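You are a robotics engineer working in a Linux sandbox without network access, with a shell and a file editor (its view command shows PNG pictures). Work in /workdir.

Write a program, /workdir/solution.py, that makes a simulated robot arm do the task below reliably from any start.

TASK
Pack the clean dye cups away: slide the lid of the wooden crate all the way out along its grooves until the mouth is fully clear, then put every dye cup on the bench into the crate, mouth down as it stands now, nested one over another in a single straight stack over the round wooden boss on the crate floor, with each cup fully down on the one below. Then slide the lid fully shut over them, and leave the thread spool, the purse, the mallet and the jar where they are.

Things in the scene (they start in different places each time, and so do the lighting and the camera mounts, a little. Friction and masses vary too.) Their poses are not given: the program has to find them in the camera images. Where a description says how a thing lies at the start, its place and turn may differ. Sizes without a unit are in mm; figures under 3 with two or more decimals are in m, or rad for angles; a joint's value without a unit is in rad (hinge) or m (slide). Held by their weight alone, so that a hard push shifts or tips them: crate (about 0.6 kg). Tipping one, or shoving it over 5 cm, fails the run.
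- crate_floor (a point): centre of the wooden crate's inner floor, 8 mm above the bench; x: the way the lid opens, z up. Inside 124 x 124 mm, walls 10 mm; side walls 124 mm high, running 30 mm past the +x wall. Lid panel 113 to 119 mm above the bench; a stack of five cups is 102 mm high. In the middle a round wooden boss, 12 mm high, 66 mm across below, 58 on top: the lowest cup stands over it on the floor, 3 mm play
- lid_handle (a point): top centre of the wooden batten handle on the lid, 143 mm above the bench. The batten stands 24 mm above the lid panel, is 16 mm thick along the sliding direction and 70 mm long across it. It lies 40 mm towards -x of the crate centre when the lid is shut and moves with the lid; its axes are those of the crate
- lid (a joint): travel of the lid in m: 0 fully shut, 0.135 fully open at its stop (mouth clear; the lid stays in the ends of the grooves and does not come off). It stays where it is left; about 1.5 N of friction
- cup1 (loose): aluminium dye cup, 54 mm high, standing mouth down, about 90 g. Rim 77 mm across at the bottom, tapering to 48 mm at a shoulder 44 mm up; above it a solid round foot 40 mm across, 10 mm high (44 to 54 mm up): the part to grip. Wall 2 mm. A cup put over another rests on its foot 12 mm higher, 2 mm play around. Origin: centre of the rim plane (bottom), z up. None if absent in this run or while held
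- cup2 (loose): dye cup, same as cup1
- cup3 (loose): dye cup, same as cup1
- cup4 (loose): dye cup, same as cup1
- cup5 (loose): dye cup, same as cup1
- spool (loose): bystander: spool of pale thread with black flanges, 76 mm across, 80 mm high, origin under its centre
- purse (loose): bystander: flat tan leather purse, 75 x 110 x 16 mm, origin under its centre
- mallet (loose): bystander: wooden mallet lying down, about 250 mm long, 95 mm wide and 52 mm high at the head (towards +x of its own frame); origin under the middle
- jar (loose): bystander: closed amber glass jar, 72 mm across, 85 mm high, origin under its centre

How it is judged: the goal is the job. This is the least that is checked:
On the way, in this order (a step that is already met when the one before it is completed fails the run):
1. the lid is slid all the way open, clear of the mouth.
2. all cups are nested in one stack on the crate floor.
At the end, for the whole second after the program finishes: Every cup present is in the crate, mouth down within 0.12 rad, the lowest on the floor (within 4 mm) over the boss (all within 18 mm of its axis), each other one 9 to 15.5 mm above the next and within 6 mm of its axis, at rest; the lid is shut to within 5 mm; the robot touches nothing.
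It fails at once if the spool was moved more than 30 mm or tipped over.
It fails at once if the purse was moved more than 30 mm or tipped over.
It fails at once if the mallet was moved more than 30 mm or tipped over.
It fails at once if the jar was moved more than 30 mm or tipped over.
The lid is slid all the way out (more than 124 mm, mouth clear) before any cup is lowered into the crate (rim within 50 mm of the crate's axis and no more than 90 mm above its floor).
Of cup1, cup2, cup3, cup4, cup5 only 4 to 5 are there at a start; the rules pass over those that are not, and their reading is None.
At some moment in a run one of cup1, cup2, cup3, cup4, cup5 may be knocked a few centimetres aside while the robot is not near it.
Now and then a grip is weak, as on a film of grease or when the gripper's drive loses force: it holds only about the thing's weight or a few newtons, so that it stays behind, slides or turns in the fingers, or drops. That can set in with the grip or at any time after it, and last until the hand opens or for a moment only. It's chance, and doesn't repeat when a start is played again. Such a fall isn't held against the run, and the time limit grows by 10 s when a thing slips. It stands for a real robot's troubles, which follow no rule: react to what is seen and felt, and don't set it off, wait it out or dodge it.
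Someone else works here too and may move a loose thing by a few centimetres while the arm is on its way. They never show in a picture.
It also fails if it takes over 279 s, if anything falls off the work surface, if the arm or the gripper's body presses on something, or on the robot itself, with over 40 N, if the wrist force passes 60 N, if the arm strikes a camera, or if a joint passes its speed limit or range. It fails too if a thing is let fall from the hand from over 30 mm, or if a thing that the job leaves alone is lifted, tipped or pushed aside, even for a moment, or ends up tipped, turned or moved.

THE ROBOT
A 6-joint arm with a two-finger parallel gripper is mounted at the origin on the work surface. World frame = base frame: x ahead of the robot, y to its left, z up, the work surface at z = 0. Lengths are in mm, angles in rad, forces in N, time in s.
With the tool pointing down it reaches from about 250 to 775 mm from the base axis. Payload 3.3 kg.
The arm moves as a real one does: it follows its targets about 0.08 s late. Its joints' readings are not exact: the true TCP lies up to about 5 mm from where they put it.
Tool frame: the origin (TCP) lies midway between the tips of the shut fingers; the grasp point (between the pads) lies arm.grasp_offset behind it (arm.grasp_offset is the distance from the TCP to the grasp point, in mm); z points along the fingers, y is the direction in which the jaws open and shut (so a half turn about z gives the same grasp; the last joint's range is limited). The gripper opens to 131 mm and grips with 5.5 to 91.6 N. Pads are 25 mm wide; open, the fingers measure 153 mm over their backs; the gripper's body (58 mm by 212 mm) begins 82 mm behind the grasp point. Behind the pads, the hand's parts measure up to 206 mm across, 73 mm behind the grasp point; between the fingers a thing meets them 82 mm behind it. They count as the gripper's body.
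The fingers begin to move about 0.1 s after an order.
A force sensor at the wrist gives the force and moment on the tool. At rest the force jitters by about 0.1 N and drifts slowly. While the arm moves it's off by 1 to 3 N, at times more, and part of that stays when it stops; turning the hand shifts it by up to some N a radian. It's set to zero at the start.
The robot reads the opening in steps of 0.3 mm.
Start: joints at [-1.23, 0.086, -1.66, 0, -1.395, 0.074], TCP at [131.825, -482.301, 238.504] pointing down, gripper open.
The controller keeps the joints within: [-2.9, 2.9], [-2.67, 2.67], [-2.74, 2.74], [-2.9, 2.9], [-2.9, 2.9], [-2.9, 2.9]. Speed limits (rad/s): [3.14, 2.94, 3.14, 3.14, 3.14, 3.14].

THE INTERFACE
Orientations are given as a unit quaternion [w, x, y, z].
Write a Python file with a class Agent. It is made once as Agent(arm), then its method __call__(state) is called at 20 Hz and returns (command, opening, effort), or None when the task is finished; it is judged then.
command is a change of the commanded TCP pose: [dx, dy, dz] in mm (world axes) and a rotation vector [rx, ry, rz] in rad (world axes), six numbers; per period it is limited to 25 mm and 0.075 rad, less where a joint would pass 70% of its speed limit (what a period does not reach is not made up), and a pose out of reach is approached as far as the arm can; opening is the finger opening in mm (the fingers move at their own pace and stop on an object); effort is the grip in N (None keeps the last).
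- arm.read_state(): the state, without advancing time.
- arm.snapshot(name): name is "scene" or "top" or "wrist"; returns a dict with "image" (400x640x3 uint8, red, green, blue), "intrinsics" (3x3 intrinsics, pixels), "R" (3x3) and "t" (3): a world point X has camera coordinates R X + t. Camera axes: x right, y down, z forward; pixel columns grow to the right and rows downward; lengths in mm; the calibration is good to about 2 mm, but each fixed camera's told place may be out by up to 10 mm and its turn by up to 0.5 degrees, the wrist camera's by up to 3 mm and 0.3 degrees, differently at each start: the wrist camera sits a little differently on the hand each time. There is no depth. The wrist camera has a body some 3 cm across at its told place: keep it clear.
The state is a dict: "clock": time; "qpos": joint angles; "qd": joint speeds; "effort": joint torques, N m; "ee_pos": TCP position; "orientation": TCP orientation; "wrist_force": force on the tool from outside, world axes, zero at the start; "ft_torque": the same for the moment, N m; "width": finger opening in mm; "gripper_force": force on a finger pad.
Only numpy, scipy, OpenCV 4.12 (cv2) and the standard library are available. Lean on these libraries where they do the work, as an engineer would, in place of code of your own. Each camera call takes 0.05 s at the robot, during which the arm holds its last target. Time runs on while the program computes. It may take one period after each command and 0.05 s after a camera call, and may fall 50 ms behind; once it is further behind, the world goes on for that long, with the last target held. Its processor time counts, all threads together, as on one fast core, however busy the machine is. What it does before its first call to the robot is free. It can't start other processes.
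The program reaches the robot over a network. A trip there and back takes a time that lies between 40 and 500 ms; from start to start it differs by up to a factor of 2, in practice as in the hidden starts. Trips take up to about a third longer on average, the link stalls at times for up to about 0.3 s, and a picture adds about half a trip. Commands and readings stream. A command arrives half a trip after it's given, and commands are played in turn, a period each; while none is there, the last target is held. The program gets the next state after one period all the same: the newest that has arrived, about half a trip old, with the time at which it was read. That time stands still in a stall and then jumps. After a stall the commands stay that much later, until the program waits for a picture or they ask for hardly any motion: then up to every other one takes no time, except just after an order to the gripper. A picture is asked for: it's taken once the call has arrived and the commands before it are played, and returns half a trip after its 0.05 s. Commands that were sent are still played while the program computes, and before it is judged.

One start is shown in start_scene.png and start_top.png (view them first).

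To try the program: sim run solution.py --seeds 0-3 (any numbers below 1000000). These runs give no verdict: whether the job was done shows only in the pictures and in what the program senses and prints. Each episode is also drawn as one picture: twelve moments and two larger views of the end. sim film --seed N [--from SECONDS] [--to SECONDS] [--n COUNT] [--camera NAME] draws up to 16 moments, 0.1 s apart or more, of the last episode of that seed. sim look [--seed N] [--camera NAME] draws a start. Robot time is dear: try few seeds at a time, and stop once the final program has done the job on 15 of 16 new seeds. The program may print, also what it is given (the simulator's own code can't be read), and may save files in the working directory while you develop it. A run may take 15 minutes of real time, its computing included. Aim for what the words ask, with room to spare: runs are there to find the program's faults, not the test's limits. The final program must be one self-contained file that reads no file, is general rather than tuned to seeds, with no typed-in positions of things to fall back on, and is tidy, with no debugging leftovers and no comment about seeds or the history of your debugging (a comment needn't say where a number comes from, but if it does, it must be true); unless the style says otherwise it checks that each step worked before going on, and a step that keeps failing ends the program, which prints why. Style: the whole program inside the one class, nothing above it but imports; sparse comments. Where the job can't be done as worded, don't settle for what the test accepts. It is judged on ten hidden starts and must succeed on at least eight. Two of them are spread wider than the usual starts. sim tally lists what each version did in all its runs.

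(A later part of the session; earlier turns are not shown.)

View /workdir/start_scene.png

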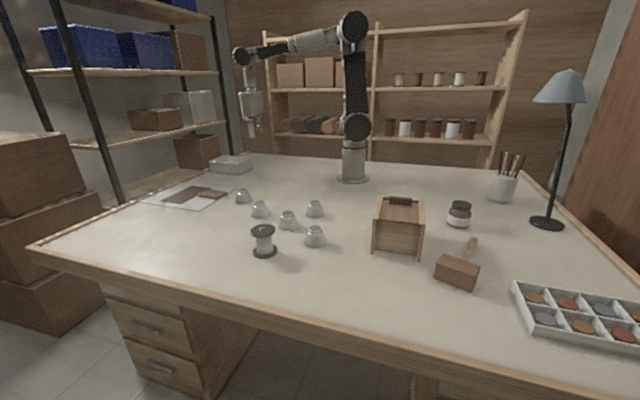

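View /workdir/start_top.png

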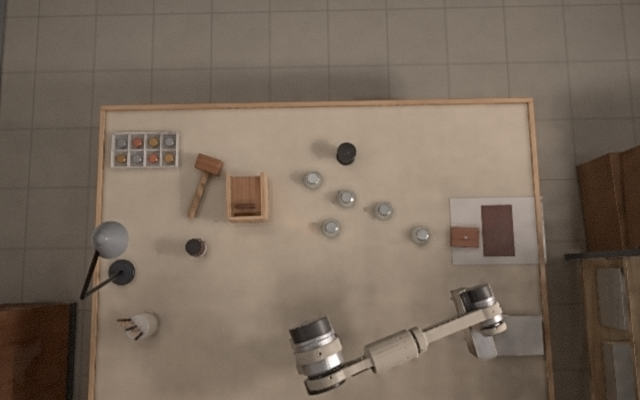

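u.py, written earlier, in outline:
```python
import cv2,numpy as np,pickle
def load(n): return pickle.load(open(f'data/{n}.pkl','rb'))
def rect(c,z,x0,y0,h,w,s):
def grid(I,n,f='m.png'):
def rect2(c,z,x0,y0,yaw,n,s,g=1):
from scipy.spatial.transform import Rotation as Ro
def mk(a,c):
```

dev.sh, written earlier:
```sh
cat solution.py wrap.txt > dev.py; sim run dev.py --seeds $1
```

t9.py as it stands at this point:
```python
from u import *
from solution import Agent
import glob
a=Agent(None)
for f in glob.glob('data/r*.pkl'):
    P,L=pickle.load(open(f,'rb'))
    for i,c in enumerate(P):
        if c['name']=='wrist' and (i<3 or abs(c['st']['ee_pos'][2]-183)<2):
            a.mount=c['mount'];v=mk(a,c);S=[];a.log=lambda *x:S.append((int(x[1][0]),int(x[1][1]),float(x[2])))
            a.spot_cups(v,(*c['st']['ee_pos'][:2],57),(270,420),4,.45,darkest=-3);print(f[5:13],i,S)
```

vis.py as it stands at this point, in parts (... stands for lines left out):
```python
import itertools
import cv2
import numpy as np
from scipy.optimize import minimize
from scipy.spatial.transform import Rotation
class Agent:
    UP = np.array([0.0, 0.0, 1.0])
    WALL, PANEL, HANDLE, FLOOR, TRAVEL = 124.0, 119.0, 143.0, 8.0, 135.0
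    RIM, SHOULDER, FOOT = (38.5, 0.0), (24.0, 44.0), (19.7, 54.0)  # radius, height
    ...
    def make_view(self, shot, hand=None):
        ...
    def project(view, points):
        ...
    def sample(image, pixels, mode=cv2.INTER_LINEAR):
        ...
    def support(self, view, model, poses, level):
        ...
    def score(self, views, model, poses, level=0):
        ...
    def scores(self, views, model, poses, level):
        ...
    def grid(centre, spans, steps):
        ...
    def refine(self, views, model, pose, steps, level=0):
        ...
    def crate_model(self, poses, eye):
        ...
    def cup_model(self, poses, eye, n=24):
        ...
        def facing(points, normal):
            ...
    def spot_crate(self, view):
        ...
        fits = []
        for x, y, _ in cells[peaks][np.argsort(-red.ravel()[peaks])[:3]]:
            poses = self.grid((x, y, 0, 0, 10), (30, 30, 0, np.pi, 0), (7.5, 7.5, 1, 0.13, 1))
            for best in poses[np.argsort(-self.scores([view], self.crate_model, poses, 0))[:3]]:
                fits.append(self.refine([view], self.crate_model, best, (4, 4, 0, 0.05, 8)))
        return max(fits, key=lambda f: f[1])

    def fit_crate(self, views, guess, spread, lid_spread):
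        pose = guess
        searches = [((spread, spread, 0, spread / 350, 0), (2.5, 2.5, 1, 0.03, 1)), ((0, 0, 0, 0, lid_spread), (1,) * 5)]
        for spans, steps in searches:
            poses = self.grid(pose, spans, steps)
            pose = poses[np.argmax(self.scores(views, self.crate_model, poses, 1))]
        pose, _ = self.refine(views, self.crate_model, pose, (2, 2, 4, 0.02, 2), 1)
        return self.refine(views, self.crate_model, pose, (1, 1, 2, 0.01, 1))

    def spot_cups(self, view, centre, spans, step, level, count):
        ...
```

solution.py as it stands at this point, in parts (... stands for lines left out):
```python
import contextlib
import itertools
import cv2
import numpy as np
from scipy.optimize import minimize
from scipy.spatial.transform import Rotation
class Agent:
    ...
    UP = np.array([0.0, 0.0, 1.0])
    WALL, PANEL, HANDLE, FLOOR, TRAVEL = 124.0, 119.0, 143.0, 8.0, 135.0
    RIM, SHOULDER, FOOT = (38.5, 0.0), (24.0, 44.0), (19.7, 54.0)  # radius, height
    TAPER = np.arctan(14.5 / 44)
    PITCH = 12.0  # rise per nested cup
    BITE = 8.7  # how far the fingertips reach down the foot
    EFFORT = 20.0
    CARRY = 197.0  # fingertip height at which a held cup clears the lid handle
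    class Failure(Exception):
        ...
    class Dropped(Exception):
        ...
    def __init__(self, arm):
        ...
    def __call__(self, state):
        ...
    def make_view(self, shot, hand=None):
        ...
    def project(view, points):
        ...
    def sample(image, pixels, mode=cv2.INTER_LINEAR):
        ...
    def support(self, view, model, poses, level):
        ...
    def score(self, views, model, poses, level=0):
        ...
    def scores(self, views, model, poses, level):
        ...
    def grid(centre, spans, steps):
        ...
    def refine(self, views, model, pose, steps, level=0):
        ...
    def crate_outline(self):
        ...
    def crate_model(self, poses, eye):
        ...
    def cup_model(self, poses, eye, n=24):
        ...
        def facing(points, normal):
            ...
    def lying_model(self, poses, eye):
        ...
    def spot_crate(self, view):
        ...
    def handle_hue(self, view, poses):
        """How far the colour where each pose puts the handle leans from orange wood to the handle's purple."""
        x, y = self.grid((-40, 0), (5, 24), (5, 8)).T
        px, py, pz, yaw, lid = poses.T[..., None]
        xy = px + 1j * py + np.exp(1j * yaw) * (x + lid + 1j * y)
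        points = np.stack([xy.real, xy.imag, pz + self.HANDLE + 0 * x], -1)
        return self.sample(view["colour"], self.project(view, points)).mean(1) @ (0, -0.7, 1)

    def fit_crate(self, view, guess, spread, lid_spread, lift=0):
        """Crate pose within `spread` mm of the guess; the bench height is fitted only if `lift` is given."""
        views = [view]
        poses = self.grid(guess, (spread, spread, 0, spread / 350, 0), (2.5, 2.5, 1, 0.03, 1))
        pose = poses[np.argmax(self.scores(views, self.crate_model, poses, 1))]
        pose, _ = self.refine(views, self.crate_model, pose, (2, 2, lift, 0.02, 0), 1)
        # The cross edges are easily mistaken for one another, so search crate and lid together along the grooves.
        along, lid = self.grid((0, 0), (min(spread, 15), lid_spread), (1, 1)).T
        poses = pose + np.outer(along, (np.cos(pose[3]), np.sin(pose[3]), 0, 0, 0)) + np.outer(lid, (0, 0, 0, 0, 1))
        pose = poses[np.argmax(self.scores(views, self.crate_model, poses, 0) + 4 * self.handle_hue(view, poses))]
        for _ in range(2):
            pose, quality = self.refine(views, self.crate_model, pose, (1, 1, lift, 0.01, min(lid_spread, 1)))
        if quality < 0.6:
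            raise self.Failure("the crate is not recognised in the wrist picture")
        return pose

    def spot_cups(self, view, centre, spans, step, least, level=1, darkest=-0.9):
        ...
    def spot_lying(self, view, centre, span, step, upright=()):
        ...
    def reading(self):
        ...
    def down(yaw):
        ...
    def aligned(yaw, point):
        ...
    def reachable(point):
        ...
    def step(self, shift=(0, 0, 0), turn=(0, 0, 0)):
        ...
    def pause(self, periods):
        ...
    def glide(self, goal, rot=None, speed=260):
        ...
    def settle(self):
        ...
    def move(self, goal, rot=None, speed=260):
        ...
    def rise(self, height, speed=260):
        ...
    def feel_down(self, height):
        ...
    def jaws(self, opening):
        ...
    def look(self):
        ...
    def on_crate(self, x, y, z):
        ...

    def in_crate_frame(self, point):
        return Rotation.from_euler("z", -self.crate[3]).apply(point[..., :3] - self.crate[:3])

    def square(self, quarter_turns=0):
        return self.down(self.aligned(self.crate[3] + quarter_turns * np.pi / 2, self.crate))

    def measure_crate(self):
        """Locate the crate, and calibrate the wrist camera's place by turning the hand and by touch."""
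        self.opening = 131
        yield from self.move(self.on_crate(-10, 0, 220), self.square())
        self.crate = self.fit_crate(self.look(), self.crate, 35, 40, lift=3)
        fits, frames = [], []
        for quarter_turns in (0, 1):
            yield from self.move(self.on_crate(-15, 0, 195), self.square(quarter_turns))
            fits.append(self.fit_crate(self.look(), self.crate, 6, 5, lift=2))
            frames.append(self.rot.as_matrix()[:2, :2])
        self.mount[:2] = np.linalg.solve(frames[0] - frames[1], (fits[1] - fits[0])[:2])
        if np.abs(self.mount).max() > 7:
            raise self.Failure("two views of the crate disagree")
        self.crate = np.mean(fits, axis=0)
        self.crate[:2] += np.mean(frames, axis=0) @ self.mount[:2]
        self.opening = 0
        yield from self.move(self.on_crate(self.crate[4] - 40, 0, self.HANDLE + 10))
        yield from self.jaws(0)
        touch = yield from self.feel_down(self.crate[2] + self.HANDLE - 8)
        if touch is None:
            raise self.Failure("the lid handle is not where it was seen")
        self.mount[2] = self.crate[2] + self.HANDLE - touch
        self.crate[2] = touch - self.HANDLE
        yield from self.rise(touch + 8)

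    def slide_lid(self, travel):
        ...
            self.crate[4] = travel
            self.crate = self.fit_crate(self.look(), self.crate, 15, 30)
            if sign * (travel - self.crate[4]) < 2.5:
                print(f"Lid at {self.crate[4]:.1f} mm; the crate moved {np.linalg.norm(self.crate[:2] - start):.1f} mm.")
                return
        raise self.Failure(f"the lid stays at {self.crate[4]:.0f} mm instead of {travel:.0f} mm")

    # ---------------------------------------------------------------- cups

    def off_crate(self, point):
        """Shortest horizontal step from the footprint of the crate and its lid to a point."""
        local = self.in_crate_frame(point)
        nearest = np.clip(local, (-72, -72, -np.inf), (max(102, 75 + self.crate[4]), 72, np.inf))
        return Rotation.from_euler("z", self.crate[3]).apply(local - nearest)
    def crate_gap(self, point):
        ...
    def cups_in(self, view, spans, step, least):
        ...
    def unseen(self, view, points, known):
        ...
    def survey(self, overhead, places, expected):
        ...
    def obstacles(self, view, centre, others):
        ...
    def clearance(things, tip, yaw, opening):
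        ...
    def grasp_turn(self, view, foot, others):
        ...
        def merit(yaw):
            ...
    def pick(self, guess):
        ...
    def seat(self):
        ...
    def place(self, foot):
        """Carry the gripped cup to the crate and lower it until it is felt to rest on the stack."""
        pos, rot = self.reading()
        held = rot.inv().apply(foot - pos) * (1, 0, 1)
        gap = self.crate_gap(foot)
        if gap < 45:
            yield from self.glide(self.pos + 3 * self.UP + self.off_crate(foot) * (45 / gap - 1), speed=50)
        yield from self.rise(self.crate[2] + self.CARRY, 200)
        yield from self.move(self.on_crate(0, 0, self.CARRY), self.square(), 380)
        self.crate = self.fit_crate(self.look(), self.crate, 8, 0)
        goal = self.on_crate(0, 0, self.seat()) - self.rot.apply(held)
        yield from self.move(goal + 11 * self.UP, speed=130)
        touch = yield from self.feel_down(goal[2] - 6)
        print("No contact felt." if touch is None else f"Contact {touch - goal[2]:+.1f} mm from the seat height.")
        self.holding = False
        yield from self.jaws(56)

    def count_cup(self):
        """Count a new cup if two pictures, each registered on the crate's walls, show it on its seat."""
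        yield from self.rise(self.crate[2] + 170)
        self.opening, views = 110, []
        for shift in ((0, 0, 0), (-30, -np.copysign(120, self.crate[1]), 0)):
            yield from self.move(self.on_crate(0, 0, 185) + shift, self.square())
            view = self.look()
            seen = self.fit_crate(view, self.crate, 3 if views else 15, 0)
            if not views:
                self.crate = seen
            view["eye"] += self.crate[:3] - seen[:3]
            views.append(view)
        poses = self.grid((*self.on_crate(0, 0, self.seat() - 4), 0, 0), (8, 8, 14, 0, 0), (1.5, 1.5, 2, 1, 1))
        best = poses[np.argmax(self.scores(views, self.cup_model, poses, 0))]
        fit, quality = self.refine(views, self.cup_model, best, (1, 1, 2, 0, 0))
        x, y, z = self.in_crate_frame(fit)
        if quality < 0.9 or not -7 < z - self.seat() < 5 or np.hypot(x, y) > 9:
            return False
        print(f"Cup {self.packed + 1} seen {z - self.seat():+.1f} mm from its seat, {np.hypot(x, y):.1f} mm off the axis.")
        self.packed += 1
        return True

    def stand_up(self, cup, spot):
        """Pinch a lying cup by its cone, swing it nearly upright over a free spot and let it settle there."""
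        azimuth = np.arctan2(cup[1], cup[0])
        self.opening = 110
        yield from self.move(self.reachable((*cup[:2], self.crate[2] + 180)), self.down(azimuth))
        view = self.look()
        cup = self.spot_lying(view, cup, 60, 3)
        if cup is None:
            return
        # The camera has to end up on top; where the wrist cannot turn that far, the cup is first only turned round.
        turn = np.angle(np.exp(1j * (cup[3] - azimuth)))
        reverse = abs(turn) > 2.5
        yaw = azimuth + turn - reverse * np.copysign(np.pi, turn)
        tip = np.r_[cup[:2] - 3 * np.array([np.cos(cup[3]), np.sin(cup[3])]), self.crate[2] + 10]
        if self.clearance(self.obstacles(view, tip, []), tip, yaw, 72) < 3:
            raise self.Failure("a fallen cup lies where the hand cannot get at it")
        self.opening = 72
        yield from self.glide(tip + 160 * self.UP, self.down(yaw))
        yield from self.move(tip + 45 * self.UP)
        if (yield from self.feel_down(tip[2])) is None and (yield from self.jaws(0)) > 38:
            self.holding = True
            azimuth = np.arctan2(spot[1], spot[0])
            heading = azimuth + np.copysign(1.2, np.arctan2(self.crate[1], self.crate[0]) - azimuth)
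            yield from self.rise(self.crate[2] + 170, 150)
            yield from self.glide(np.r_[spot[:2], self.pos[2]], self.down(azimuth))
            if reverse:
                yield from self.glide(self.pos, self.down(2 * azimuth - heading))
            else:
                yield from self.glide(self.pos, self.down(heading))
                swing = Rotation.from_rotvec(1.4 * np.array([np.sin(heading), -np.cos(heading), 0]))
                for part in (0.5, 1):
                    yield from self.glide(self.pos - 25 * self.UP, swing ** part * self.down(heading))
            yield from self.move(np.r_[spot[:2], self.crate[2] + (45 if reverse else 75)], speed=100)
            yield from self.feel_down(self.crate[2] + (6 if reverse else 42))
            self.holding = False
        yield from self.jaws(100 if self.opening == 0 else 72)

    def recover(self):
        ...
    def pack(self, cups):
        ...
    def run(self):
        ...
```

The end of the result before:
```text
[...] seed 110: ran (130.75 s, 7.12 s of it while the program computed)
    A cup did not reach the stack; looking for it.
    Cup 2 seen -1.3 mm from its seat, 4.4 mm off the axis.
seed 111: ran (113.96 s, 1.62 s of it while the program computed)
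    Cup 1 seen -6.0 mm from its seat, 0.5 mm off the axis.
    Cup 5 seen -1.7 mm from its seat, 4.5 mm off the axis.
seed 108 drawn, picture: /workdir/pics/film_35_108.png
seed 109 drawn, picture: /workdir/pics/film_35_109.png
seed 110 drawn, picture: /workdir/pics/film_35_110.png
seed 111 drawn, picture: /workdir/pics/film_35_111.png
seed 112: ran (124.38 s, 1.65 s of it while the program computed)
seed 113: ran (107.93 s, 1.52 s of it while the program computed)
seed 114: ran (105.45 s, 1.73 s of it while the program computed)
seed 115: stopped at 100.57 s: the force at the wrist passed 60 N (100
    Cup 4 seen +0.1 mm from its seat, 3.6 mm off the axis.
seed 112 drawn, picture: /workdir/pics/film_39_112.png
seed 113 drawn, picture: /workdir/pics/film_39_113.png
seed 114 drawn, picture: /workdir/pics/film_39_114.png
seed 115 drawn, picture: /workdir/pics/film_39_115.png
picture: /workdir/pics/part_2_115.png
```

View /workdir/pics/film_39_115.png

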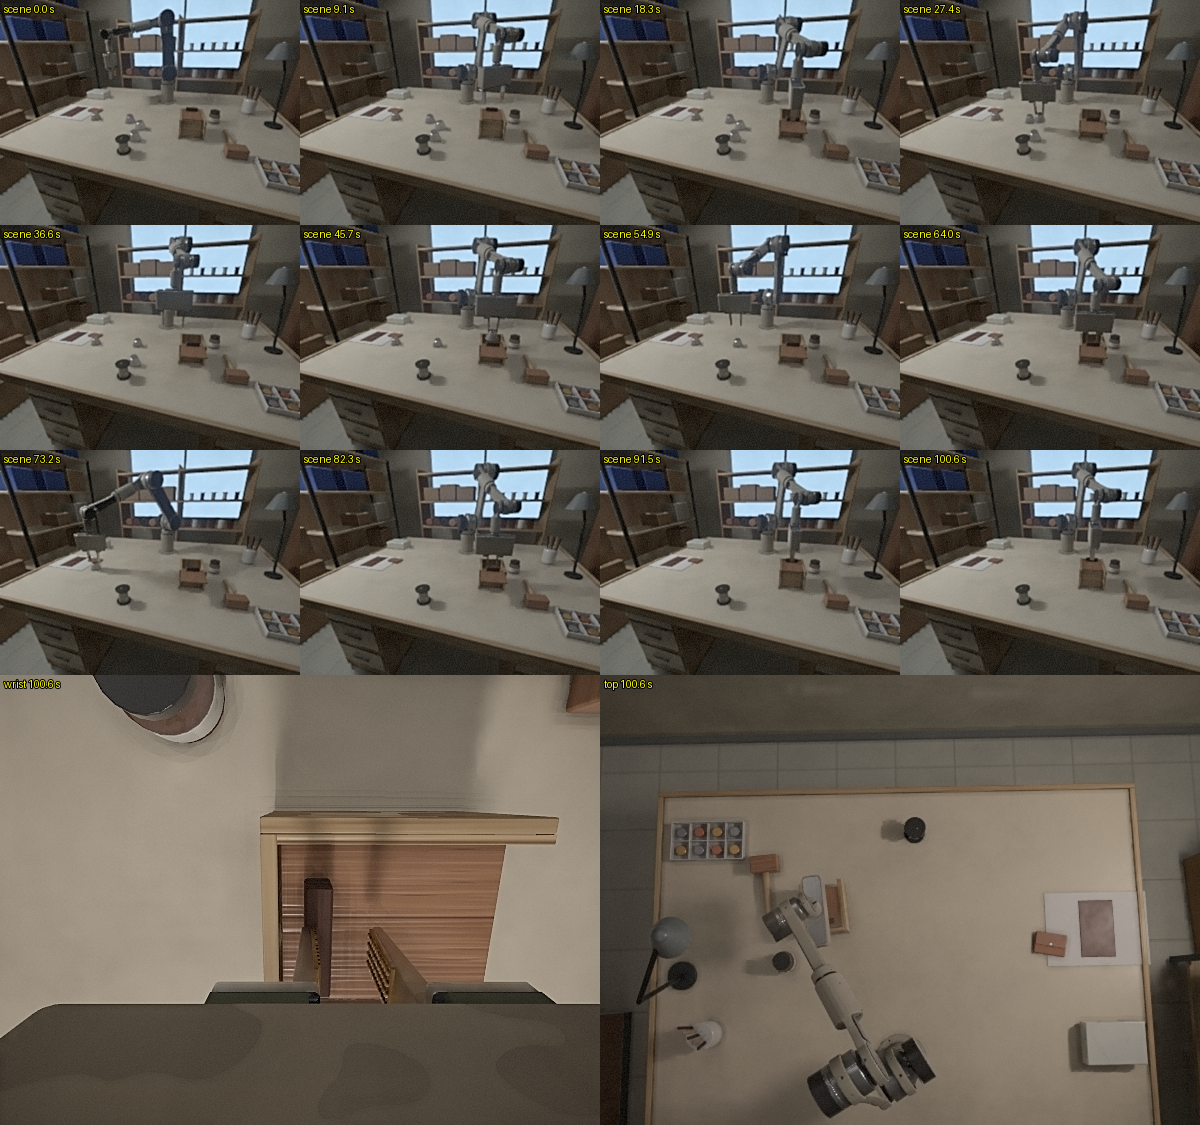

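```bash
cd /workdir; mkdir -p old; mv data/r*.txt old/ 2>/dev/null; for s in 115 107 104; do sh dev.sh $s > d$s.txt & done; wait; cat d115.txt d107.txt d104.txt
```

```text
seed 115: ran (96.55 s, 1.75 s of it while the program computed)
  peaks (forces smoothed over 0.04 s; joint_speed as a share of its limit): {'wrist_N': 20.97, 'joint_speed': 0.4}; upsets: ['cup1 knocked at 28.6 s']
  printed:
    r505_248
    Lid at 135.1 mm; the crate moved 0.4 mm.
    Contact -0.2 mm from the seat height.
    Cup 1 seen -2.3 mm from its seat, 0.7 mm off the axis.
    Contact +2.1 mm from the seat height.
    Cup 2 seen -0.0 mm from its seat, 1.3 mm off the axis.
    Contact +0.1 mm from the seat height.
    Cup 3 seen +0.2 mm from its seat, 1.4 mm off the axis.
    Contact -0.5 mm from the seat height.
    Cup 4 seen +0.8 mm from its seat, 1.2 mm off the axis.
    Lid at 0.1 mm; the crate moved 0.8 mm.
    Done: 4 cups packed, lid shut.
seed 115 drawn, picture: /workdir/pics/film_41_115.png
1 run
seed 107: ran (128.87 s, 7.03 s of it while the program computed)
  peaks (forces smoothed over 0.04 s; joint_speed as a share of its limit): {'wrist_N': 31.52, 'joint_speed': 0.4}; upsets: ['cup2 knocked at 49.4 s']
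  printed:
    r439_145
    Lid at 134.9 mm; the crate moved 0.8 mm.
    Contact -0.3 mm from the seat height.
    Cup 1 seen -1.8 mm from its seat, 0.3 mm off the axis.
    Contact -1.1 mm from the seat height.
    A cup did not reach the stack; looking for it.
    Cup 2 seen -3.4 mm from its seat, 5.0 mm off the axis.
    Contact -0.6 mm from the seat height.
    Cup 3 seen -2.5 mm from its seat, 0.4 mm off the axis.
    Contact -0.6 mm from the seat height.
    Cup 4 seen -0.9 mm from its seat, 0.6 mm off the axis.
    Contact -1.0 mm from the seat height.
    Cup 5 seen +0.2 mm from its seat, 0.6 mm off the axis.
    Lid at -0.2 mm; the crate moved 0.5 mm.
    Done: 5 cups packed, lid shut.
seed 107 drawn, picture: /workdir/pics/film_42_107.png
1 run
seed 104: ran (147.87 s, 8.68 s of it while the program computed)
  peaks (forces smoothed over 0.04 s; joint_speed as a share of its limit): {'wrist_N': 20.13, 'joint_speed': 0.4}; upsets: ['cup1 knocked at 35.7 s']
  printed:
    r521_171
    Lid at 135.1 mm; the crate moved 0.1 mm.
    Contact -1.9 mm from the seat height.
    A cup did not reach the stack; looking for it.
    Cup 1 seen -1.7 mm from its seat, 2.8 mm off the axis.
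    A cup did not reach the stack; looking for it.
    Contact -0.3 mm from the seat height.
    Cup 2 seen -0.7 mm from its seat, 0.6 mm off the axis.
    Contact +5.3 mm from the seat height.
    Cup 3 seen -1.5 mm from its seat, 1.4 mm off the axis.
    Contact +0.0 mm from the seat height.
    Cup 4 seen -1.8 mm from its seat, 0.6 mm off the axis.
    Contact -0.3 mm from the seat height.
    Cup 5 seen -1.3 mm from its seat, 0.9 mm off the axis.
    Lid at -0.2 mm; the crate moved 0.3 mm.
    Done: 5 cups packed, lid shut.
seed 104 drawn, picture: /workdir/pics/film_40_104.png
1 run
```

```bash
cd /workdir; cat > t15.py <<'E'
from u import *
import glob,sys
exec(open('solution.py').read())
a=Agent(None);I=[]
for n in ('r439_145','r521_171','r505_248'):
    P,L=load(n);k=0
    for i,c in enumerate(P[:-1]):
        p=c['st']['ee_pos'];q=P[i+1]['st']['ee_pos']
        if c['name']=='wrist' and abs(p[2]-q[2])<3 and abs(p[2]-188.5)<3 and abs(p[1]-q[1]-120)<6:
            a.mount=c['mount'];a.crate=c['crate'].copy();V=[];F=[]
            for j in (0,1):
                v=mk(a,P[i+j]);f=a.fit_crate(v,a.crate,3 if j else 15,0);F.append(f-a.crate)
                if not j:a.crate=f
                v['eye']+=a.crate[:3]-f[:3];V.append(v)
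            G=a.grid((*a.on_crate(0,0,84),0,0),(8,8,36,0,0),(1.5,1.5,2,1,1));g,s=a.refine(V,a.cup_model,G[np.argmax(a.scores(V,a.cup_model,G,0))],(1,1,2,0,0))
            print(n,i,F[0][:4],F[1][:4],a.in_crate_frame(g),round(s,2),[a.score([v],a.cup_model,g).round(2) for v in V]);k+=1
            if (n,k) in (('r439_145',2),('r439_145',3),('r521_171',1),('r521_171',2)):
                I+=[draw(a,P[i],V[0],[(a.cup_model,g),(a.crate_model,a.crate)],2)[100:640,400:950],draw(a,P[i+1],V[1],[(a.cup_model,g),(a.crate_model,a.crate)],2)[0:540,50:600]]
grid(I,4)
E
python3 t15.py
```

View /workdir/m.png

```text
r439_145 9 [0.3  0.03 0.   0.  ] [-0.64  0.28  0.    0.01] [-0.18 -0.22 60.22] 1.56 [array([1.56]), array([1.56])]
r439_145 14 [ 0.63 -0.13  0.    0.  ] [-0.8   0.31  0.    0.01] [ 2.72  0.96 80.95] 1.45 [array([1.37]), array([1.52])]
r439_145 24 [ 0.35 -0.11  0.   -0.  ] [-1.08  0.64  0.    0.01] [ 2.8   4.12 70.56] 1.7 [array([1.83]), array([1.57])]
r439_145 29 [ 0.09 -0.31  0.   -0.  ] [-0.56  0.77  0.    0.  ] [-0.38 -0.22 83.53] 1.75 [array([1.7]), array([1.81])]
r439_145 34 [ 0.11 -0.28  0.    0.  ] [-0.79  0.57  0.    0.01] [ 0.64  0.08 97.11] 1.76 [array([1.77]), array([1.74])]
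r439_145 39 [ 0.14 -0.4   0.   -0.  ] [-0.7   0.27  0.    0.01] [  0.55   0.12 110.17] 1.59 [array([1.58]), array([1.6])]
r521_171 9 [ 0.08  0.03  0.   -0.  ] [-0.79  0.32  0.    0.  ] [ 2.45 -0.55 67.09] 1.41 [array([1.39]), array([1.43])]
r521_171 20 [-0.2   0.02  0.    0.  ] [-0.63  0.21  0.    0.  ] [ 1.72  2.16 60.28] 1.59 [array([1.51]), array([1.67])]
r521_171 31 [-0.13 -0.15  0.    0.  ] [-0.64  0.48  0.   -0.  ] [ 0.47 -0.44 73.33] 1.73 [array([1.75]), array([1.72])]
r521_171 36 [ 0.29 -0.25  0.   -0.  ] [-1.25  0.26  0.   -0.  ] [ 1.43 -0.17 84.49] 1.79 [array([1.83]), array([1.75])]
r521_171 41 [ 0.44 -0.19  0.    0.  ] [-0.94  0.57  0.   -0.  ] [ 0.03 -0.57 96.18] 1.71 [array([1.69]), array([1.73])]
r521_171 46 [ 0.09 -0.45  0.   -0.  ] [-0.86  0.46  0.    0.  ] [  0.71  -0.48 108.66] 1.59 [array([1.58]), array([1.59])]
r505_248 9 [-0.39  0.12  0.   -0.  ] [-0.25 -0.31  0.   -0.  ] [ 0.75 -0.01 59.73] 1.55 [array([1.43]), array([1.67])]
r505_248 14 [-0.15  0.03  0.   -0.  ] [-0.37 -0.43  0.    0.  ] [ 1.09 -0.71 73.97] 1.82 [array([1.69]), array([1.95])]
r505_248 19 [-0.3   0.21  0.    0.  ] [-0.37 -0.54  0.    0.  ] [ 1.26 -0.69 86.21] 1.84 [array([1.83]), array([1.86])]
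r505_248 24 [ 0.14 -0.13  0.    0.  ] [-0.33 -0.26  0.   -0.  ] [ 1.12 -0.4  98.85] 1.74 [array([1.71]), array([1.78])]
```

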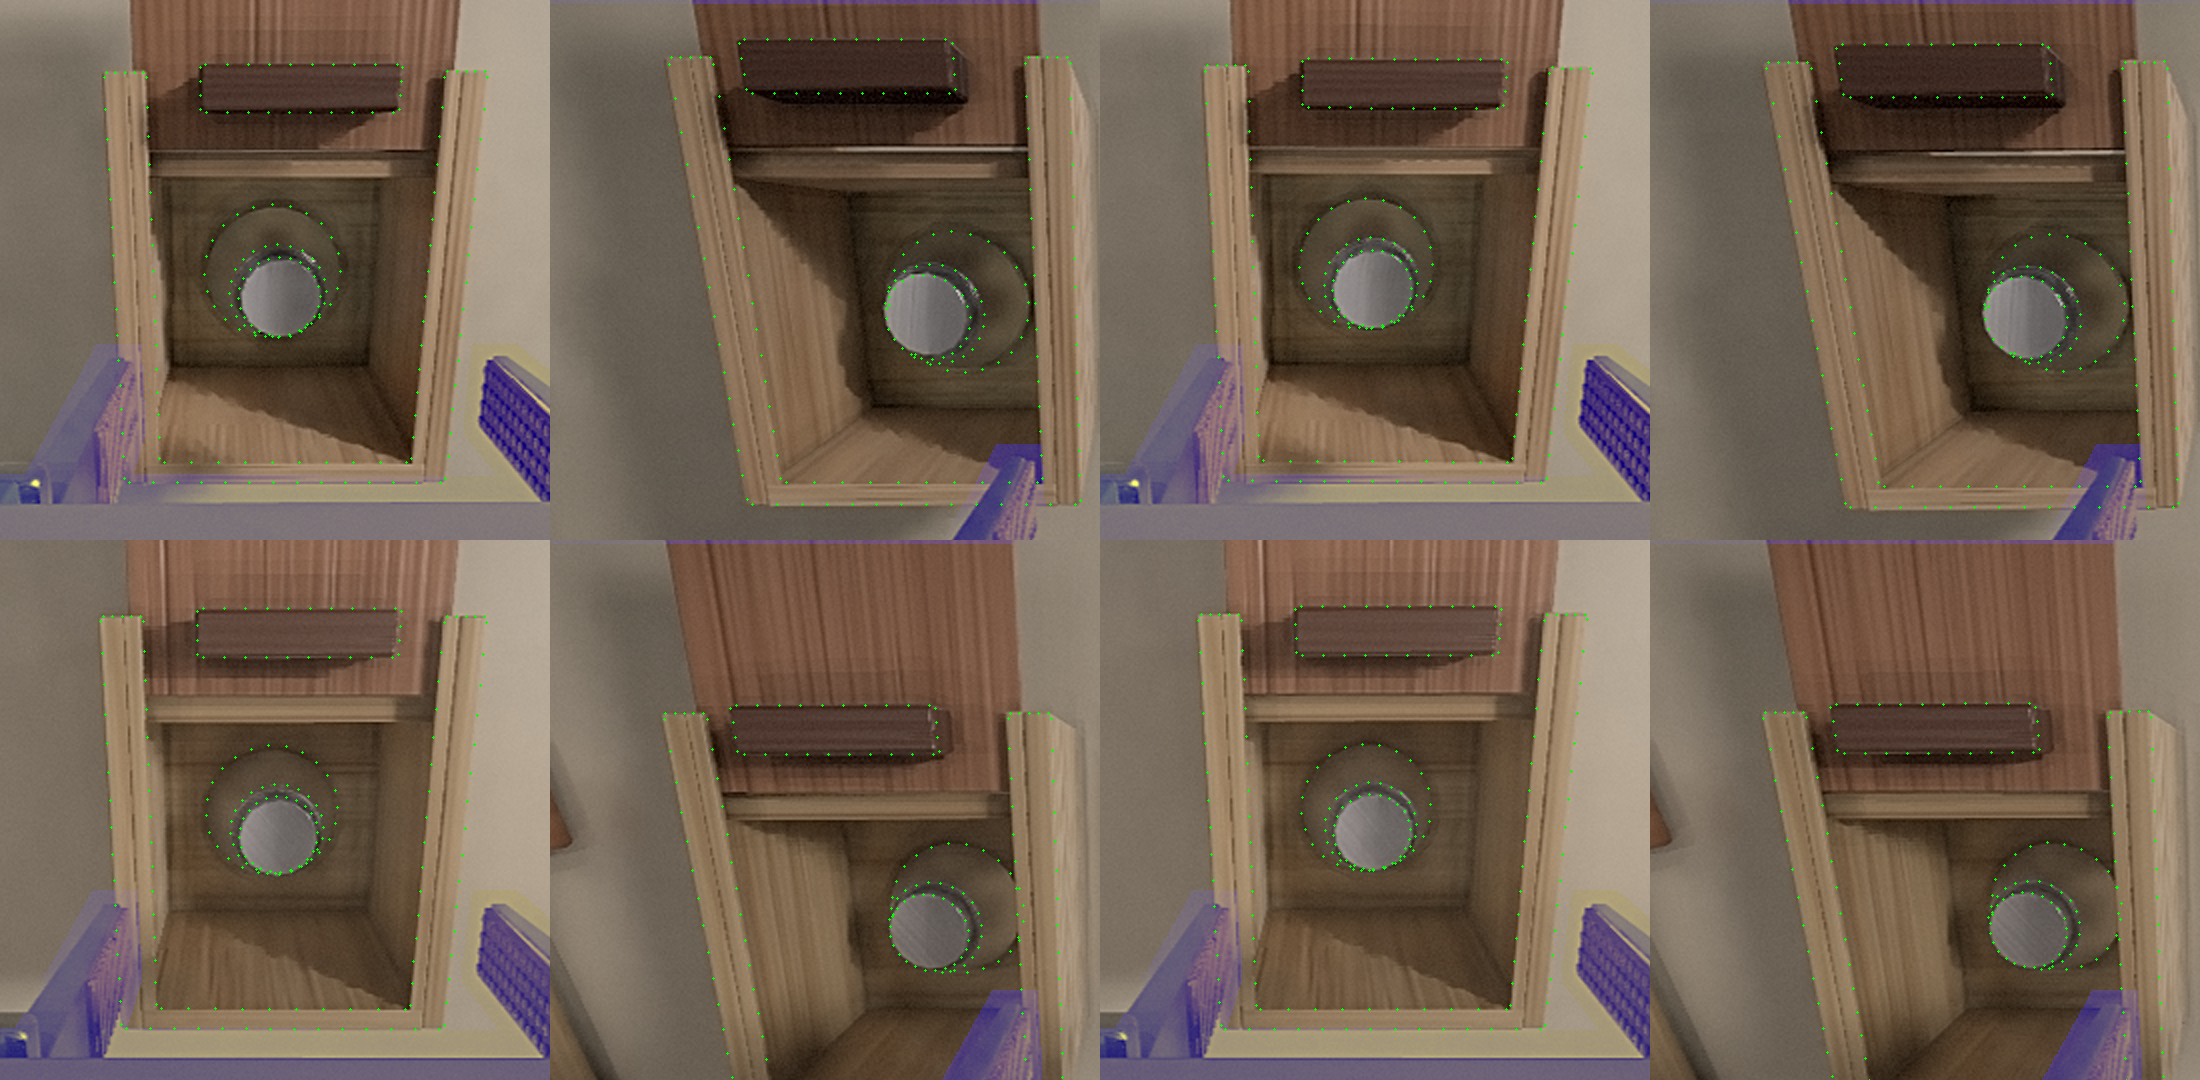

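```bash
cd /workdir; cat > t16.py <<'E'
from u import *
import glob,sys
exec(open('solution.py').read())
a=Agent(None)
for n,k in (('r439_145',1),('r521_171',0)):
    P,L=load(n);i=[i for i in range(1,len(L)) if L[i-1]['holding'] and not L[i]['holding']][k]
    for s in L[i-12:i+12]: print(round(s['clock'],2),s['cmd'],s['ee_pos'],s['wrist_force'],round(s['width'],1),round(s['gripper_force'],1))
    print()
for f in sorted(glob.glob('data/r*.pkl')):
    P,L=pickle.load(open(f,'rb'))
    i=[i for i,c in enumerate(P) if np.any(c['mount'])][0];a.mount=P[i]['mount'];g=P[i]['crate'];out=[]
    for ids,g in (([i-2],g*[1,1,1,1,0]+[0,0,0,0,15]),([i-1],g*[1,1,1,1,0]+[0,0,0,0,15]),([i-2,i-1],g*[1,1,1,1,0]+[0,0,0,0,15]),([-1],P[-1]['crate'])):
        V=[mk(a,P[j]) for j in ids];c=a.fit_crate(V[-1],g,4,30);G=a.grid(c,(0,0,0,0,30),(1,1,1,1,.5))
        S=a.scores(V,a.crate_model,G,0)+4*np.mean([a.handle_hue(v,G) for v in V],0);b=G[S.argmax(),4];far=abs(G[:,4]-b)>4
        out.append('%5.1f m%.2f@%3.0f'%(b,S.max()-S[far].max(),G[far][S[far].argmax(),4]-b))
    print(f[5:13],*out,sep=' | ')
E
python3 t16.py
```

```text
46.18 [438.59 164.29  68.07] [438.6  164.08  70.41] [ 0.81  2.88 -0.94] 39.2 20.0
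46.23 [438.59 164.29  67.41] [438.61 164.08  69.76] [ 0.77  3.   -0.77] 39.2 20.0
46.28 [438.59 164.29  66.76] [438.62 164.08  69.1 ] [ 0.42  2.69 -0.66] 39.2 20.0
46.33 [438.59 164.29  66.1 ] [438.63 164.09  68.41] [ 0.66  2.84 -0.91] 39.2 20.0
46.38 [438.59 164.29  65.41] [438.62 164.08  67.73] [ 0.69  2.97 -1.01] 39.2 20.0
46.43 [438.59 164.29  64.73] [438.73 164.09  67.34] [-1.72  3.67 13.46] 39.2 20.0
46.48 [438.59 164.29  64.73] [438.87 164.06  67.25] [-2.98  3.62 19.27] 39.2 20.0
46.53 [438.59 164.29  64.73] [439.17 164.08  67.2 ] [-3.69  3.41 23.12] 39.2 20.0
46.58 [438.59 164.29  65.24] [439.39 164.09  67.15] [-4.14  3.34 26.39] 39.2 20.0
46.63 [438.59 164.29  66.37] [439.45 164.1   67.16] [-4.24  2.97 26.17] 39.2 20.0
46.68 [438.59 164.29  67.49] [439.44 164.1   67.15] [-4.29  3.05 26.18] 39.2 20.0
46.73 [438.59 164.29  68.  ] [439.45 164.1   67.16] [-4.3   3.04 26.27] 39.2 20.0
46.78 [438.59 164.29  68.  ] [439.44 164.09  67.15] [-4.19  3.08 26.18] 39.2 20.0
46.83 [438.59 164.29  68.  ] [439.44 164.1   67.16] [-4.29  3.   26.25] 39.2 20.0
46.88 [438.59 164.29  68.  ] [439.44 164.09  67.16] [-4.3   3.07 26.23] 39.2 20.0
46.93 [438.59 164.29  68.  ] [439.24 164.01  66.88] [-1.48  2.49 -2.27] 41.1 0.1
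46.98 [438.59 164.29  68.  ] [439.27 164.02  66.91] [-0.44  2.69 -1.52] 48.6 0.0
47.03 [438.59 164.29  68.  ] [439.3  164.04  66.94] [ 0.18  2.91 -0.53] 53.4 0.0
47.08 [438.59 164.29  68.  ] [439.32 164.05  66.95] [0.66 3.01 0.13] 55.0 0.0
47.13 [438.59 164.29  69.05] [439.25 164.02  66.95] [0.76 2.99 0.4 ] 55.6 0.0
47.18 [438.59 164.29  72.01] [438.94 163.87  66.95] [0.73 2.79 0.28] 55.9 0.0
47.23 [438.59 164.29  76.65] [438.47 163.65  66.95] [1.74 3.1  0.12] 55.9 0.0
47.28 [438.59 164.29  82.69] [437.46 163.18  67.36] [ 1.45  3.03 -0.74] 55.9 0.0
47.33 [438.59 164.29  89.88] [435.94 162.46  69.19] [ 0.83  2.37 -2.13] 55.9 0.0

32.5 [538.79 167.73  55.58] [538.82 167.48  57.97] [-0.76  1.72 -0.88] 39.2 20.0
32.55 [538.79 167.73  54.97] [538.84 167.49  57.32] [-0.58  1.87 -0.75] 39.2 20.0
32.6 [538.79 167.73  54.32] [538.84 167.49  56.65] [-0.57  1.38 -0.7 ] 39.2 20.0
32.65 [538.79 167.73  53.65] [538.91 167.52  56.09] [-0.69  1.88  2.23] 39.2 20.0
32.7 [538.79 167.73  53.09] [539.04 167.55  55.66] [-0.67  0.84  2.08] 39.2 20.0
32.75 [538.79 167.73  52.66] [539.11 167.57  55.17] [-1.01  0.63  4.28] 39.5 20.9
32.8 [538.79 167.73  52.66] [539.21 167.58  54.84] [-1.71 -0.58 11.98] 39.5 22.4
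32.85 [538.79 167.73  52.66] [539.29 167.59  54.73] [-2.49 -1.73 15.6 ] 39.5 21.7
32.9 [538.79 167.73  53.1 ] [539.33 167.6   54.7 ] [-2.9  -2.05 16.13] 39.5 21.1
32.95 [538.79 167.73  54.09] [539.34 167.6   54.7 ] [-2.88 -2.09 16.14] 39.5 20.8
33.0 [538.79 167.73  55.08] [539.34 167.61  54.7 ] [-2.84 -2.11 16.14] 39.5 20.7
33.05 [538.79 167.73  55.53] [539.34 167.61  54.7 ] [-2.94 -2.12 16.18] 39.5 20.7
33.1 [538.79 167.73  55.53] [539.34 167.6   54.7 ] [-2.9  -2.2  16.07] 39.5 20.7
33.15 [538.79 167.73  55.53] [539.34 167.6   54.69] [-2.95 -2.16 16.2 ] 39.5 20.7
33.2 [538.79 167.73  55.53] [539.34 167.6   54.69] [-2.92 -2.08 16.05] 39.5 20.7
33.25 [538.79 167.73  55.53] [539.37 167.65  54.67] [-0.68  0.17 11.84] 40.3 4.8
33.3 [538.79 167.73  55.53] [539.26 167.65  54.55] [-0.74  1.17 -0.33] 47.5 0.0
33.35 [538.79 167.73  55.53] [539.27 167.66  54.55] [-0.77  1.64 -0.04] 53.1 0.0
33.4 [538.79 167.73  55.53] [539.27 167.65  54.56] [-0.59  1.34  0.02] 55.0 0.0
33.45 [538.79 167.73  56.57] [539.27 167.65  54.56] [-0.58  1.26  0.01] 55.6 0.0
33.5 [538.79 167.73  59.56] [539.27 167.65  54.56] [-0.6   1.31 -0.05] 55.9 0.0
33.55 [538.79 167.73  64.24] [539.21 167.63  54.56] [ 0.09  1.63 -0.04] 55.9 0.0
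33.6 [538.79 167.73  70.37] [538.33 167.29  54.69] [-0.14  0.83 -1.08] 55.9 0.0
33.65 [538.79 167.73  77.71] [536.68 166.65  55.93] [-0.01  0.74 -1.98] 55.9 0.0

r433_173 |  12.4 m0.36@  8 |  11.8 m0.39@ -4 |  11.8 m0.44@  5 |   0.3 m0.41@ 10
r433_209 |   7.6 m0.44@ -4 |   6.3 m0.54@  4 |   6.3 m0.54@  4 | 127.3 m0.00@  4
r437_329 |   4.4 m0.42@  4 |   5.3 m0.45@  4 |   4.8 m0.32@  4 |  -2.1 m0.49@  6
r439_145 |  10.2 m0.28@  7 |  10.0 m0.48@  4 |  10.0 m0.40@  5 |  -0.2 m0.28@ 10
r455_149 |   2.8 m0.43@  8 |   3.1 m0.69@  4 |   3.1 m0.59@  4 | 129.1 m0.14@  4
r505_248 |  -1.0 m0.25@ 12 |   0.1 m0.63@  4 |   0.1 m0.48@ 10 |   0.1 m0.07@ 12
r515_279 |  14.6 m0.34@  5 |  13.5 m0.38@  4 |  14.5 m0.36@  4 |   0.1 m0.41@  4
r519_307 |  19.2 m0.43@  7 |  18.4 m0.44@  4 |  19.4 m0.43@  7 |  -1.3 m0.28@  4
r521_171 |   7.4 m0.34@  7 |   7.6 m0.46@  4 |   7.6 m0.38@  4 |  -0.2 m0.33@  4
r524_216 |  17.2 m0.28@  7 |  17.0 m0.45@  4 |  17.0 m0.38@  4 |   0.1 m0.08@ 10
r525_387 |   0.7 m0.52@  8 |   1.2 m0.43@-14 |   0.7 m0.46@  4 | 126.2 m0.00@  4
r551_212 |   9.7 m0.31@  7 |  10.4 m0.47@  4 |   9.9 m0.38@  4 |  -2.6 m0.05@  4
Traceback (most recent call last):
  File "/workdir/t16.py", line 13, in <module>
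    V=[mk(a,P[j]) for j in ids];c=a.fit_crate(V[-1],g,4,30);G=a.grid(c,(0,0,0,0,30),(1,1,1,1,.5))
                                  ~~~~~~~~~~~^^^^^^^^^^^^^^
  File "<string>", line 223, in fit_crate
Agent.Failure: the crate is not recognised in the wrist picture
```

```bash
cd /workdir; sim film --seed 107 --from 46.6 --to 48.1 --n 16 --camera wrist; python3 -c "
from u import *
P,L=load('r439_145')
for s in L:
  if 47.2<s['clock']<48.2: print(round(s['clock'],2),s['cmd'],s['ee_pos'],s['wrist_force'],round(s['width'],1))"; ls -t pics | head -1
```

```text
picture: /workdir/pics/part_3_107.png
47.23 [438.59 164.29  76.65] [438.47 163.65  66.95] [1.74 3.1  0.12] 55.9
47.28 [438.59 164.29  82.69] [437.46 163.18  67.36] [ 1.45  3.03 -0.74] 55.9
47.33 [438.59 164.29  89.88] [435.94 162.46  69.19] [ 0.83  2.37 -2.13] 55.9
47.38 [438.59 164.29  97.97] [435.12 162.08  73.44] [ 0.1   2.66 -1.19] 55.9
47.43 [438.59 164.29 106.7 ] [435.46 162.23  80.11] [ 0.47  3.22 -0.79] 55.9
47.48 [438.59 164.29 115.81] [436.41 162.67  88.46] [0.56 1.69 0.44] 55.9
47.53 [438.59 164.29 125.05] [437.2  163.04  97.48] [1.49 2.52 0.68] 55.9
47.58 [438.59 164.29 134.17] [437.59 163.21 106.74] [2.03 2.74 0.52] 55.9
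47.63 [438.59 164.29 142.9 ] [437.74 163.28 116.1 ] [1.4  3.39 0.24] 55.9
47.68 [438.59 164.29 150.98] [437.84 163.32 125.47] [-0.79  3.11 -0.4 ] 55.9
47.73 [438.59 164.29 158.18] [437.96 163.37 134.69] [ 0.81  2.56 -1.03] 55.9
47.78 [438.59 164.29 164.22] [438.11 163.44 143.54] [ 0.42  3.35 -1.9 ] 55.9
47.83 [438.59 164.29 168.85] [438.27 163.51 151.73] [0.26 3.99 0.6 ] 55.9
47.88 [438.59 164.29 171.82] [438.44 163.58 159.01] [0.25 3.52 1.32] 55.9
47.93 [438.59 164.29 172.86] [438.61 163.66 165.13] [0.71 2.91 0.08] 55.9
47.98 [438.6  164.29 173.69] [438.82 163.76 169.81] [0.9  3.09 0.97] 55.9
48.03 [438.62 164.29 175.83] [439.06 163.87 172.75] [1.32 3.19 1.14] 55.9
48.08 [438.65 164.29 178.76] [439.09 163.88 173.95] [1.1  3.33 0.34] 55.9
48.13 [438.68 164.3  181.96] [438.63 163.67 174.41] [ 1.07  3.27 -0.7 ] 57.8
48.18 [438.71 164.3  184.89] [437.96 163.36 175.53] [ 0.5   3.   -1.29] 65.6
part_3_107.png
```

View /workdir/pics/part_3_107.png

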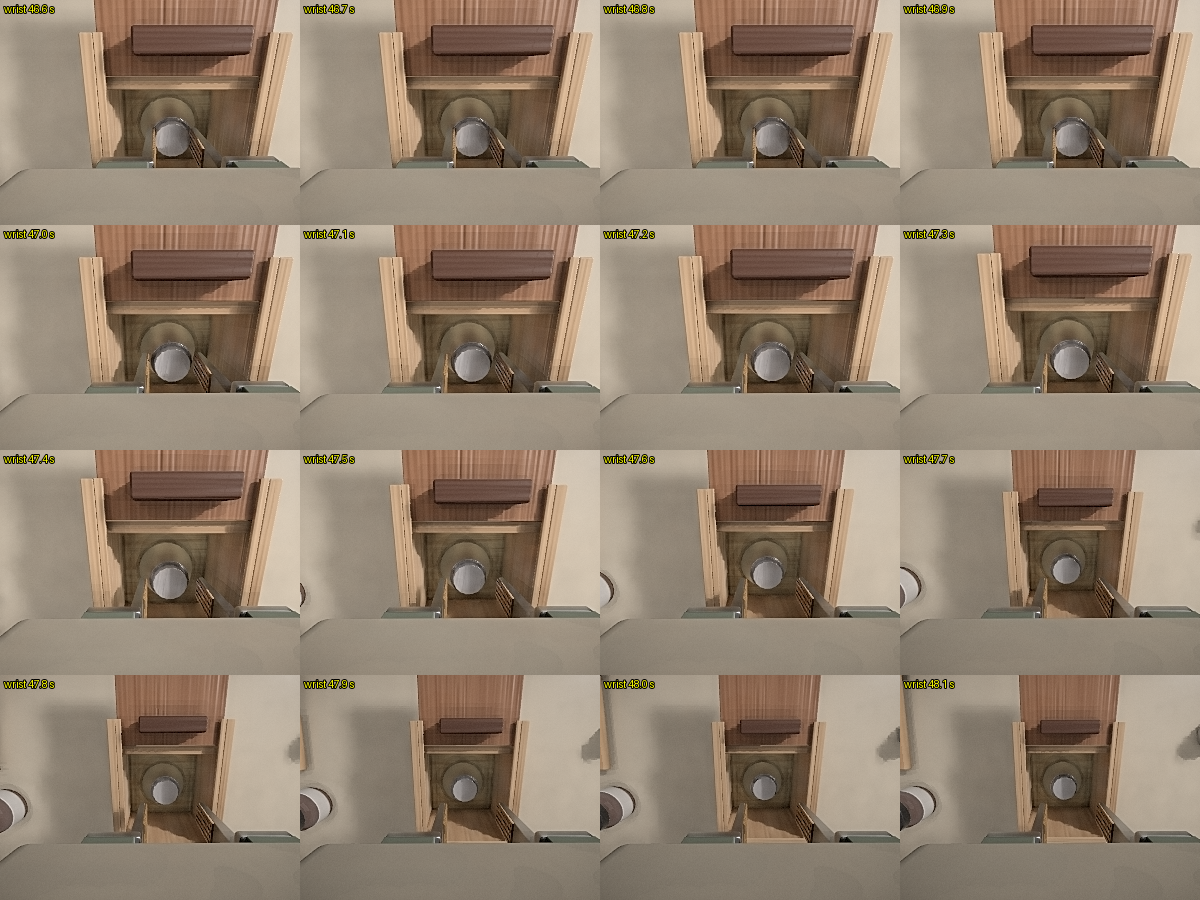

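```bash
cd /workdir; python3 - <<'E'
s=open('solution.py').read()
def rep(a,b):
    global s
    assert s.count(a)==1,(a,s.count(a)); s=s.replace(a,b)
rep('def fit_crate(self, view,','def fit_crate(self, views,')
rep('        views = [view]\n','')
rep('''        pose = poses[np.argmax(self.scores(views, self.crate_model, poses, 0) + 4 * self.handle_hue(view, poses))]
''','''        hue = np.mean([self.handle_hue(view, poses) for view in views], axis=0)
        pose = poses[np.argmax(self.scores(views, self.crate_model, poses, 0) + 4 * hue)]
''')
a=s.index('    def measure_crate');b=s.index('    # ---------------------------------------------------------------- cups')
s=s[:a]+'''    def crossed_views(self, order):
        """Pictures from one point over the crate with the hand square to it and a quarter turned."""
        views, frames = [], []
        self.opening = 131
        for quarter_turns in order:
            yield from self.move(self.on_crate(-15, 0, 195), self.square(quarter_turns))
            views.append(self.look())
            frames.append(self.rot.as_matrix()[:2, :2])
        return views, frames

    def measure_crate(self):
        """Locate the crate, and calibrate the wrist camera's place by turning the hand and by touch."""
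        self.opening = 131
        yield from self.move(self.on_crate(-10, 0, 220), self.square())
        self.crate = self.fit_crate([self.look()], self.crate, 35, 40, lift=3)
        views, frames = yield from self.crossed_views((0, 1))
        fits = [self.fit_crate([view], self.crate, 14, 20, lift=2) for view in views]
        self.mount[:2] = np.linalg.solve(frames[0] - frames[1], (fits[1] - fits[0])[:2])
        if np.abs(self.mount).max() > 7:
            raise self.Failure("two views of the crate disagree")
        for view, frame in zip(views, frames):
            view["eye"][:2] += frame @ self.mount[:2]
        self.crate = self.fit_crate(views, fits[1], 5, 20, lift=2)
        self.opening = 0
        yield from self.move(self.on_crate(self.crate[4] - 40, 0, self.HANDLE + 10))
        yield from self.jaws(0)
        touch = yield from self.feel_down(self.crate[2] + self.HANDLE - 8)
        if touch is None:
            raise self.Failure("the lid handle is not where it was seen")
        self.mount[2] = self.crate[2] + self.HANDLE - touch
        self.crate[2] = touch - self.HANDLE
        yield from self.rise(touch + 8)

    def slide_lid(self, travel):
        """Push the handle between loose jaws: clamping it lets the arm lift the crate and drag it along."""
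        start, sign = self.crate[:2].copy(), np.sign(travel - self.crate[4])
        for _ in range(3):
            handle = self.crate[4] - 40
            self.opening = 30
            yield from self.glide(self.on_crate(handle, 0, self.HANDLE + 14), self.square(1))
            yield from self.jaws(30)
            yield from self.move(self.on_crate(handle, 0, self.HANDLE + 4), speed=100)
            if (yield from self.feel_down(self.crate[2] + self.HANDLE - 6)) is None:
                slack = self.state["width"] / 2 - 8
                # Sinking during the stroke makes the pad's friction hold the crate down.
                yield from self.move(self.on_crate(travel - 40 + sign * (slack + 0.7), 0, self.WALL + 4), speed=60)
                yield from self.glide(self.on_crate(travel - 40, 0, self.WALL + 4))
                self.crate[4] = travel
            yield from self.rise(self.crate[2] + self.HANDLE + 4, 50)
            yield from self.rise(self.crate[2] + 175)
            views, _ = yield from self.crossed_views((1, 0))
            self.crate = self.fit_crate(views, self.crate, 15, 30)
            if sign * (travel - self.crate[4]) < 2.5:
                moved = np.linalg.norm(self.crate[:2] - start)
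                print(f"Lid at {self.crate[4]:.1f} mm; the crate moved {moved:.1f} mm.")
                return
        raise self.Failure(f"the lid stays at {self.crate[4]:.0f} mm instead of {travel:.0f} mm")

'''+s[b:]
rep('''        gap = self.crate_gap(foot)
        if gap < 45:
            yield from self.glide(self.pos + 3 * self.UP + self.off_crate(foot) * (45 / gap - 1), speed=50)
''','''        sidestep = self.off_crate(foot) * max(46 / self.crate_gap(foot) - 1, 0)
        yield from self.glide(self.pos + 4 * self.UP + sidestep, speed=50)
''')
rep('self.fit_crate(self.look(), self.crate, 8, 0)','self.fit_crate([self.look()], self.crate, 8, 0)')
a=s.index('    def count_cup');b=s.index('    def stand_up')
s=s[:a]+'''    def find_top_cup(self):
        """Triangulate the top cup's foot from two pictures, each registered on the crate's walls."""
        self.opening, views = 110, []
        for shift in ((0, 0, 0), (-30, -np.copysign(120, self.crate[1]), 0)):
            yield from self.move(self.on_crate(0, 0, 185) + shift, self.square())
            view = self.look()
            seen = self.fit_crate([view], self.crate, 3 if views else 15, 0)
            if not views:
                self.crate = seen
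            view["eye"] += self.crate[:3] - seen[:3]
            views.append(view)
        poses = self.grid((*self.on_crate(0, 0, self.seat() - 4), 0, 0), (8, 8, 14, 0, 0), (1.5, 1.5, 2, 1, 1))
        best = poses[np.argmax(self.scores(views, self.cup_model, poses, 0))]
        fit, quality = self.refine(views, self.cup_model, best, (1, 1, 2, 0, 0))
        return self.in_crate_frame(fit), quality

    def count_cup(self):
        """Count a new cup if it is seen on its seat; it may still be rocking at the first look."""
        yield from self.rise(self.crate[2] + 170)
        for _ in range(2):
            (x, y, z), quality = yield from self.find_top_cup()
            high, aside = z - self.seat(), np.hypot(x, y)
            if quality > 0.9 and -7 < high < 4 and aside < 9:
                self.packed += 1
                print(f"Cup {self.packed} seen {high:+.1f} mm from its seat, {aside:.1f} mm off the axis.")
                return True
        return False

'''+s[b:]
open('solution.py','w').write(s)
E
cat > t17.py <<'E'
from u import *
import glob
from solution import Agent
a=Agent(None)
for f in sorted(glob.glob('data/r*.pkl')):
    P,L=pickle.load(open(f,'rb'))
    i=[i for i,c in enumerate(P) if np.any(c['mount'])][0];a.mount=np.zeros(3);c0=a.fit_crate([mk(a,P[i-3])],P[i-3]['crate'],35,40,3)
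    V=[mk(a,P[j]) for j in (i-2,i-1)];Fr=[Ro.from_quat(P[j]['st']['orientation'],scalar_first=True).as_matrix()[:2,:2] for j in (i-2,i-1)]
    F=[a.fit_crate([v],c0,14,20,2) for v in V];m=np.linalg.solve(Fr[0]-Fr[1],(F[1]-F[0])[:2])
    for v,r in zip(V,Fr): v['eye'][:2]+=r@m
    print(f[5:13],m-P[i]['mount'][:2],(a.fit_crate(V,F[1],5,20,2)-P[i]['crate'])[[0,1,3]],a.fit_crate(V,F[1],5,20,2)[4].round(1),c0[4].round(1))
E
python3 t17.py; md5sum solution.py
```

```text
r433_173 [0. 0.] [0.1  0.17 0.  ] 11.8 12.0
r433_209 [ 0. -0.] [ 0.1   0.04 -0.  ] 7.0 5.8
r437_329 [ 0.2  -0.18] [-0.04  0.27 -0.  ] 4.8 4.0
r439_145 [ 0. -0.] [0.44 0.17 0.01] 9.3 9.9
r455_149 [0. 0.] [-0.09  0.07 -0.  ] 2.9 3.0
r505_248 [ 0. -0.] [-0.1   0.13  0.  ] -0.0 0.8
r515_279 [0. 0.] [ 0.03  0.02 -0.  ] 14.3 14.2
r519_307 [-0.72 -0.38] [-0.63 -0.5   0.  ] 19.2 19.4
r521_171 [-0.  0.] [-0.02  0.12  0.  ] 7.6 7.0
r524_216 [-0.  0.] [ 0.16 -0.12 -0.  ] 17.3 17.5
r525_387 [0. 0.] [ 0.05  0.09 -0.  ] 1.0 0.9
r551_212 [-0. -0.] [ 0.03  0.1  -0.  ] 9.7 10.0
r561_319 [ 0.12 -0.15] [0.1  0.2  0.01] 1.1 0.8
r562_319 [-0. -0.] [-0.25  0.    0.  ] 1.1 1.5
r563_180 [-0. -0.] [-0.03  0.04 -0.  ] 6.1 6.2
r603_190 [ 0. -0.] [ 0.06  0.01 -0.  ] 1.0 0.7
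r607_295 [-0.36 -0.19] [-0.42 -0.29  0.  ] 12.1 11.9
r630_129 [ 0.05 -0.05] [-0.27  0.01  0.  ] 16.4 16.0
b3d5086a99dda364b0868e68eae17c89  solution.py
```

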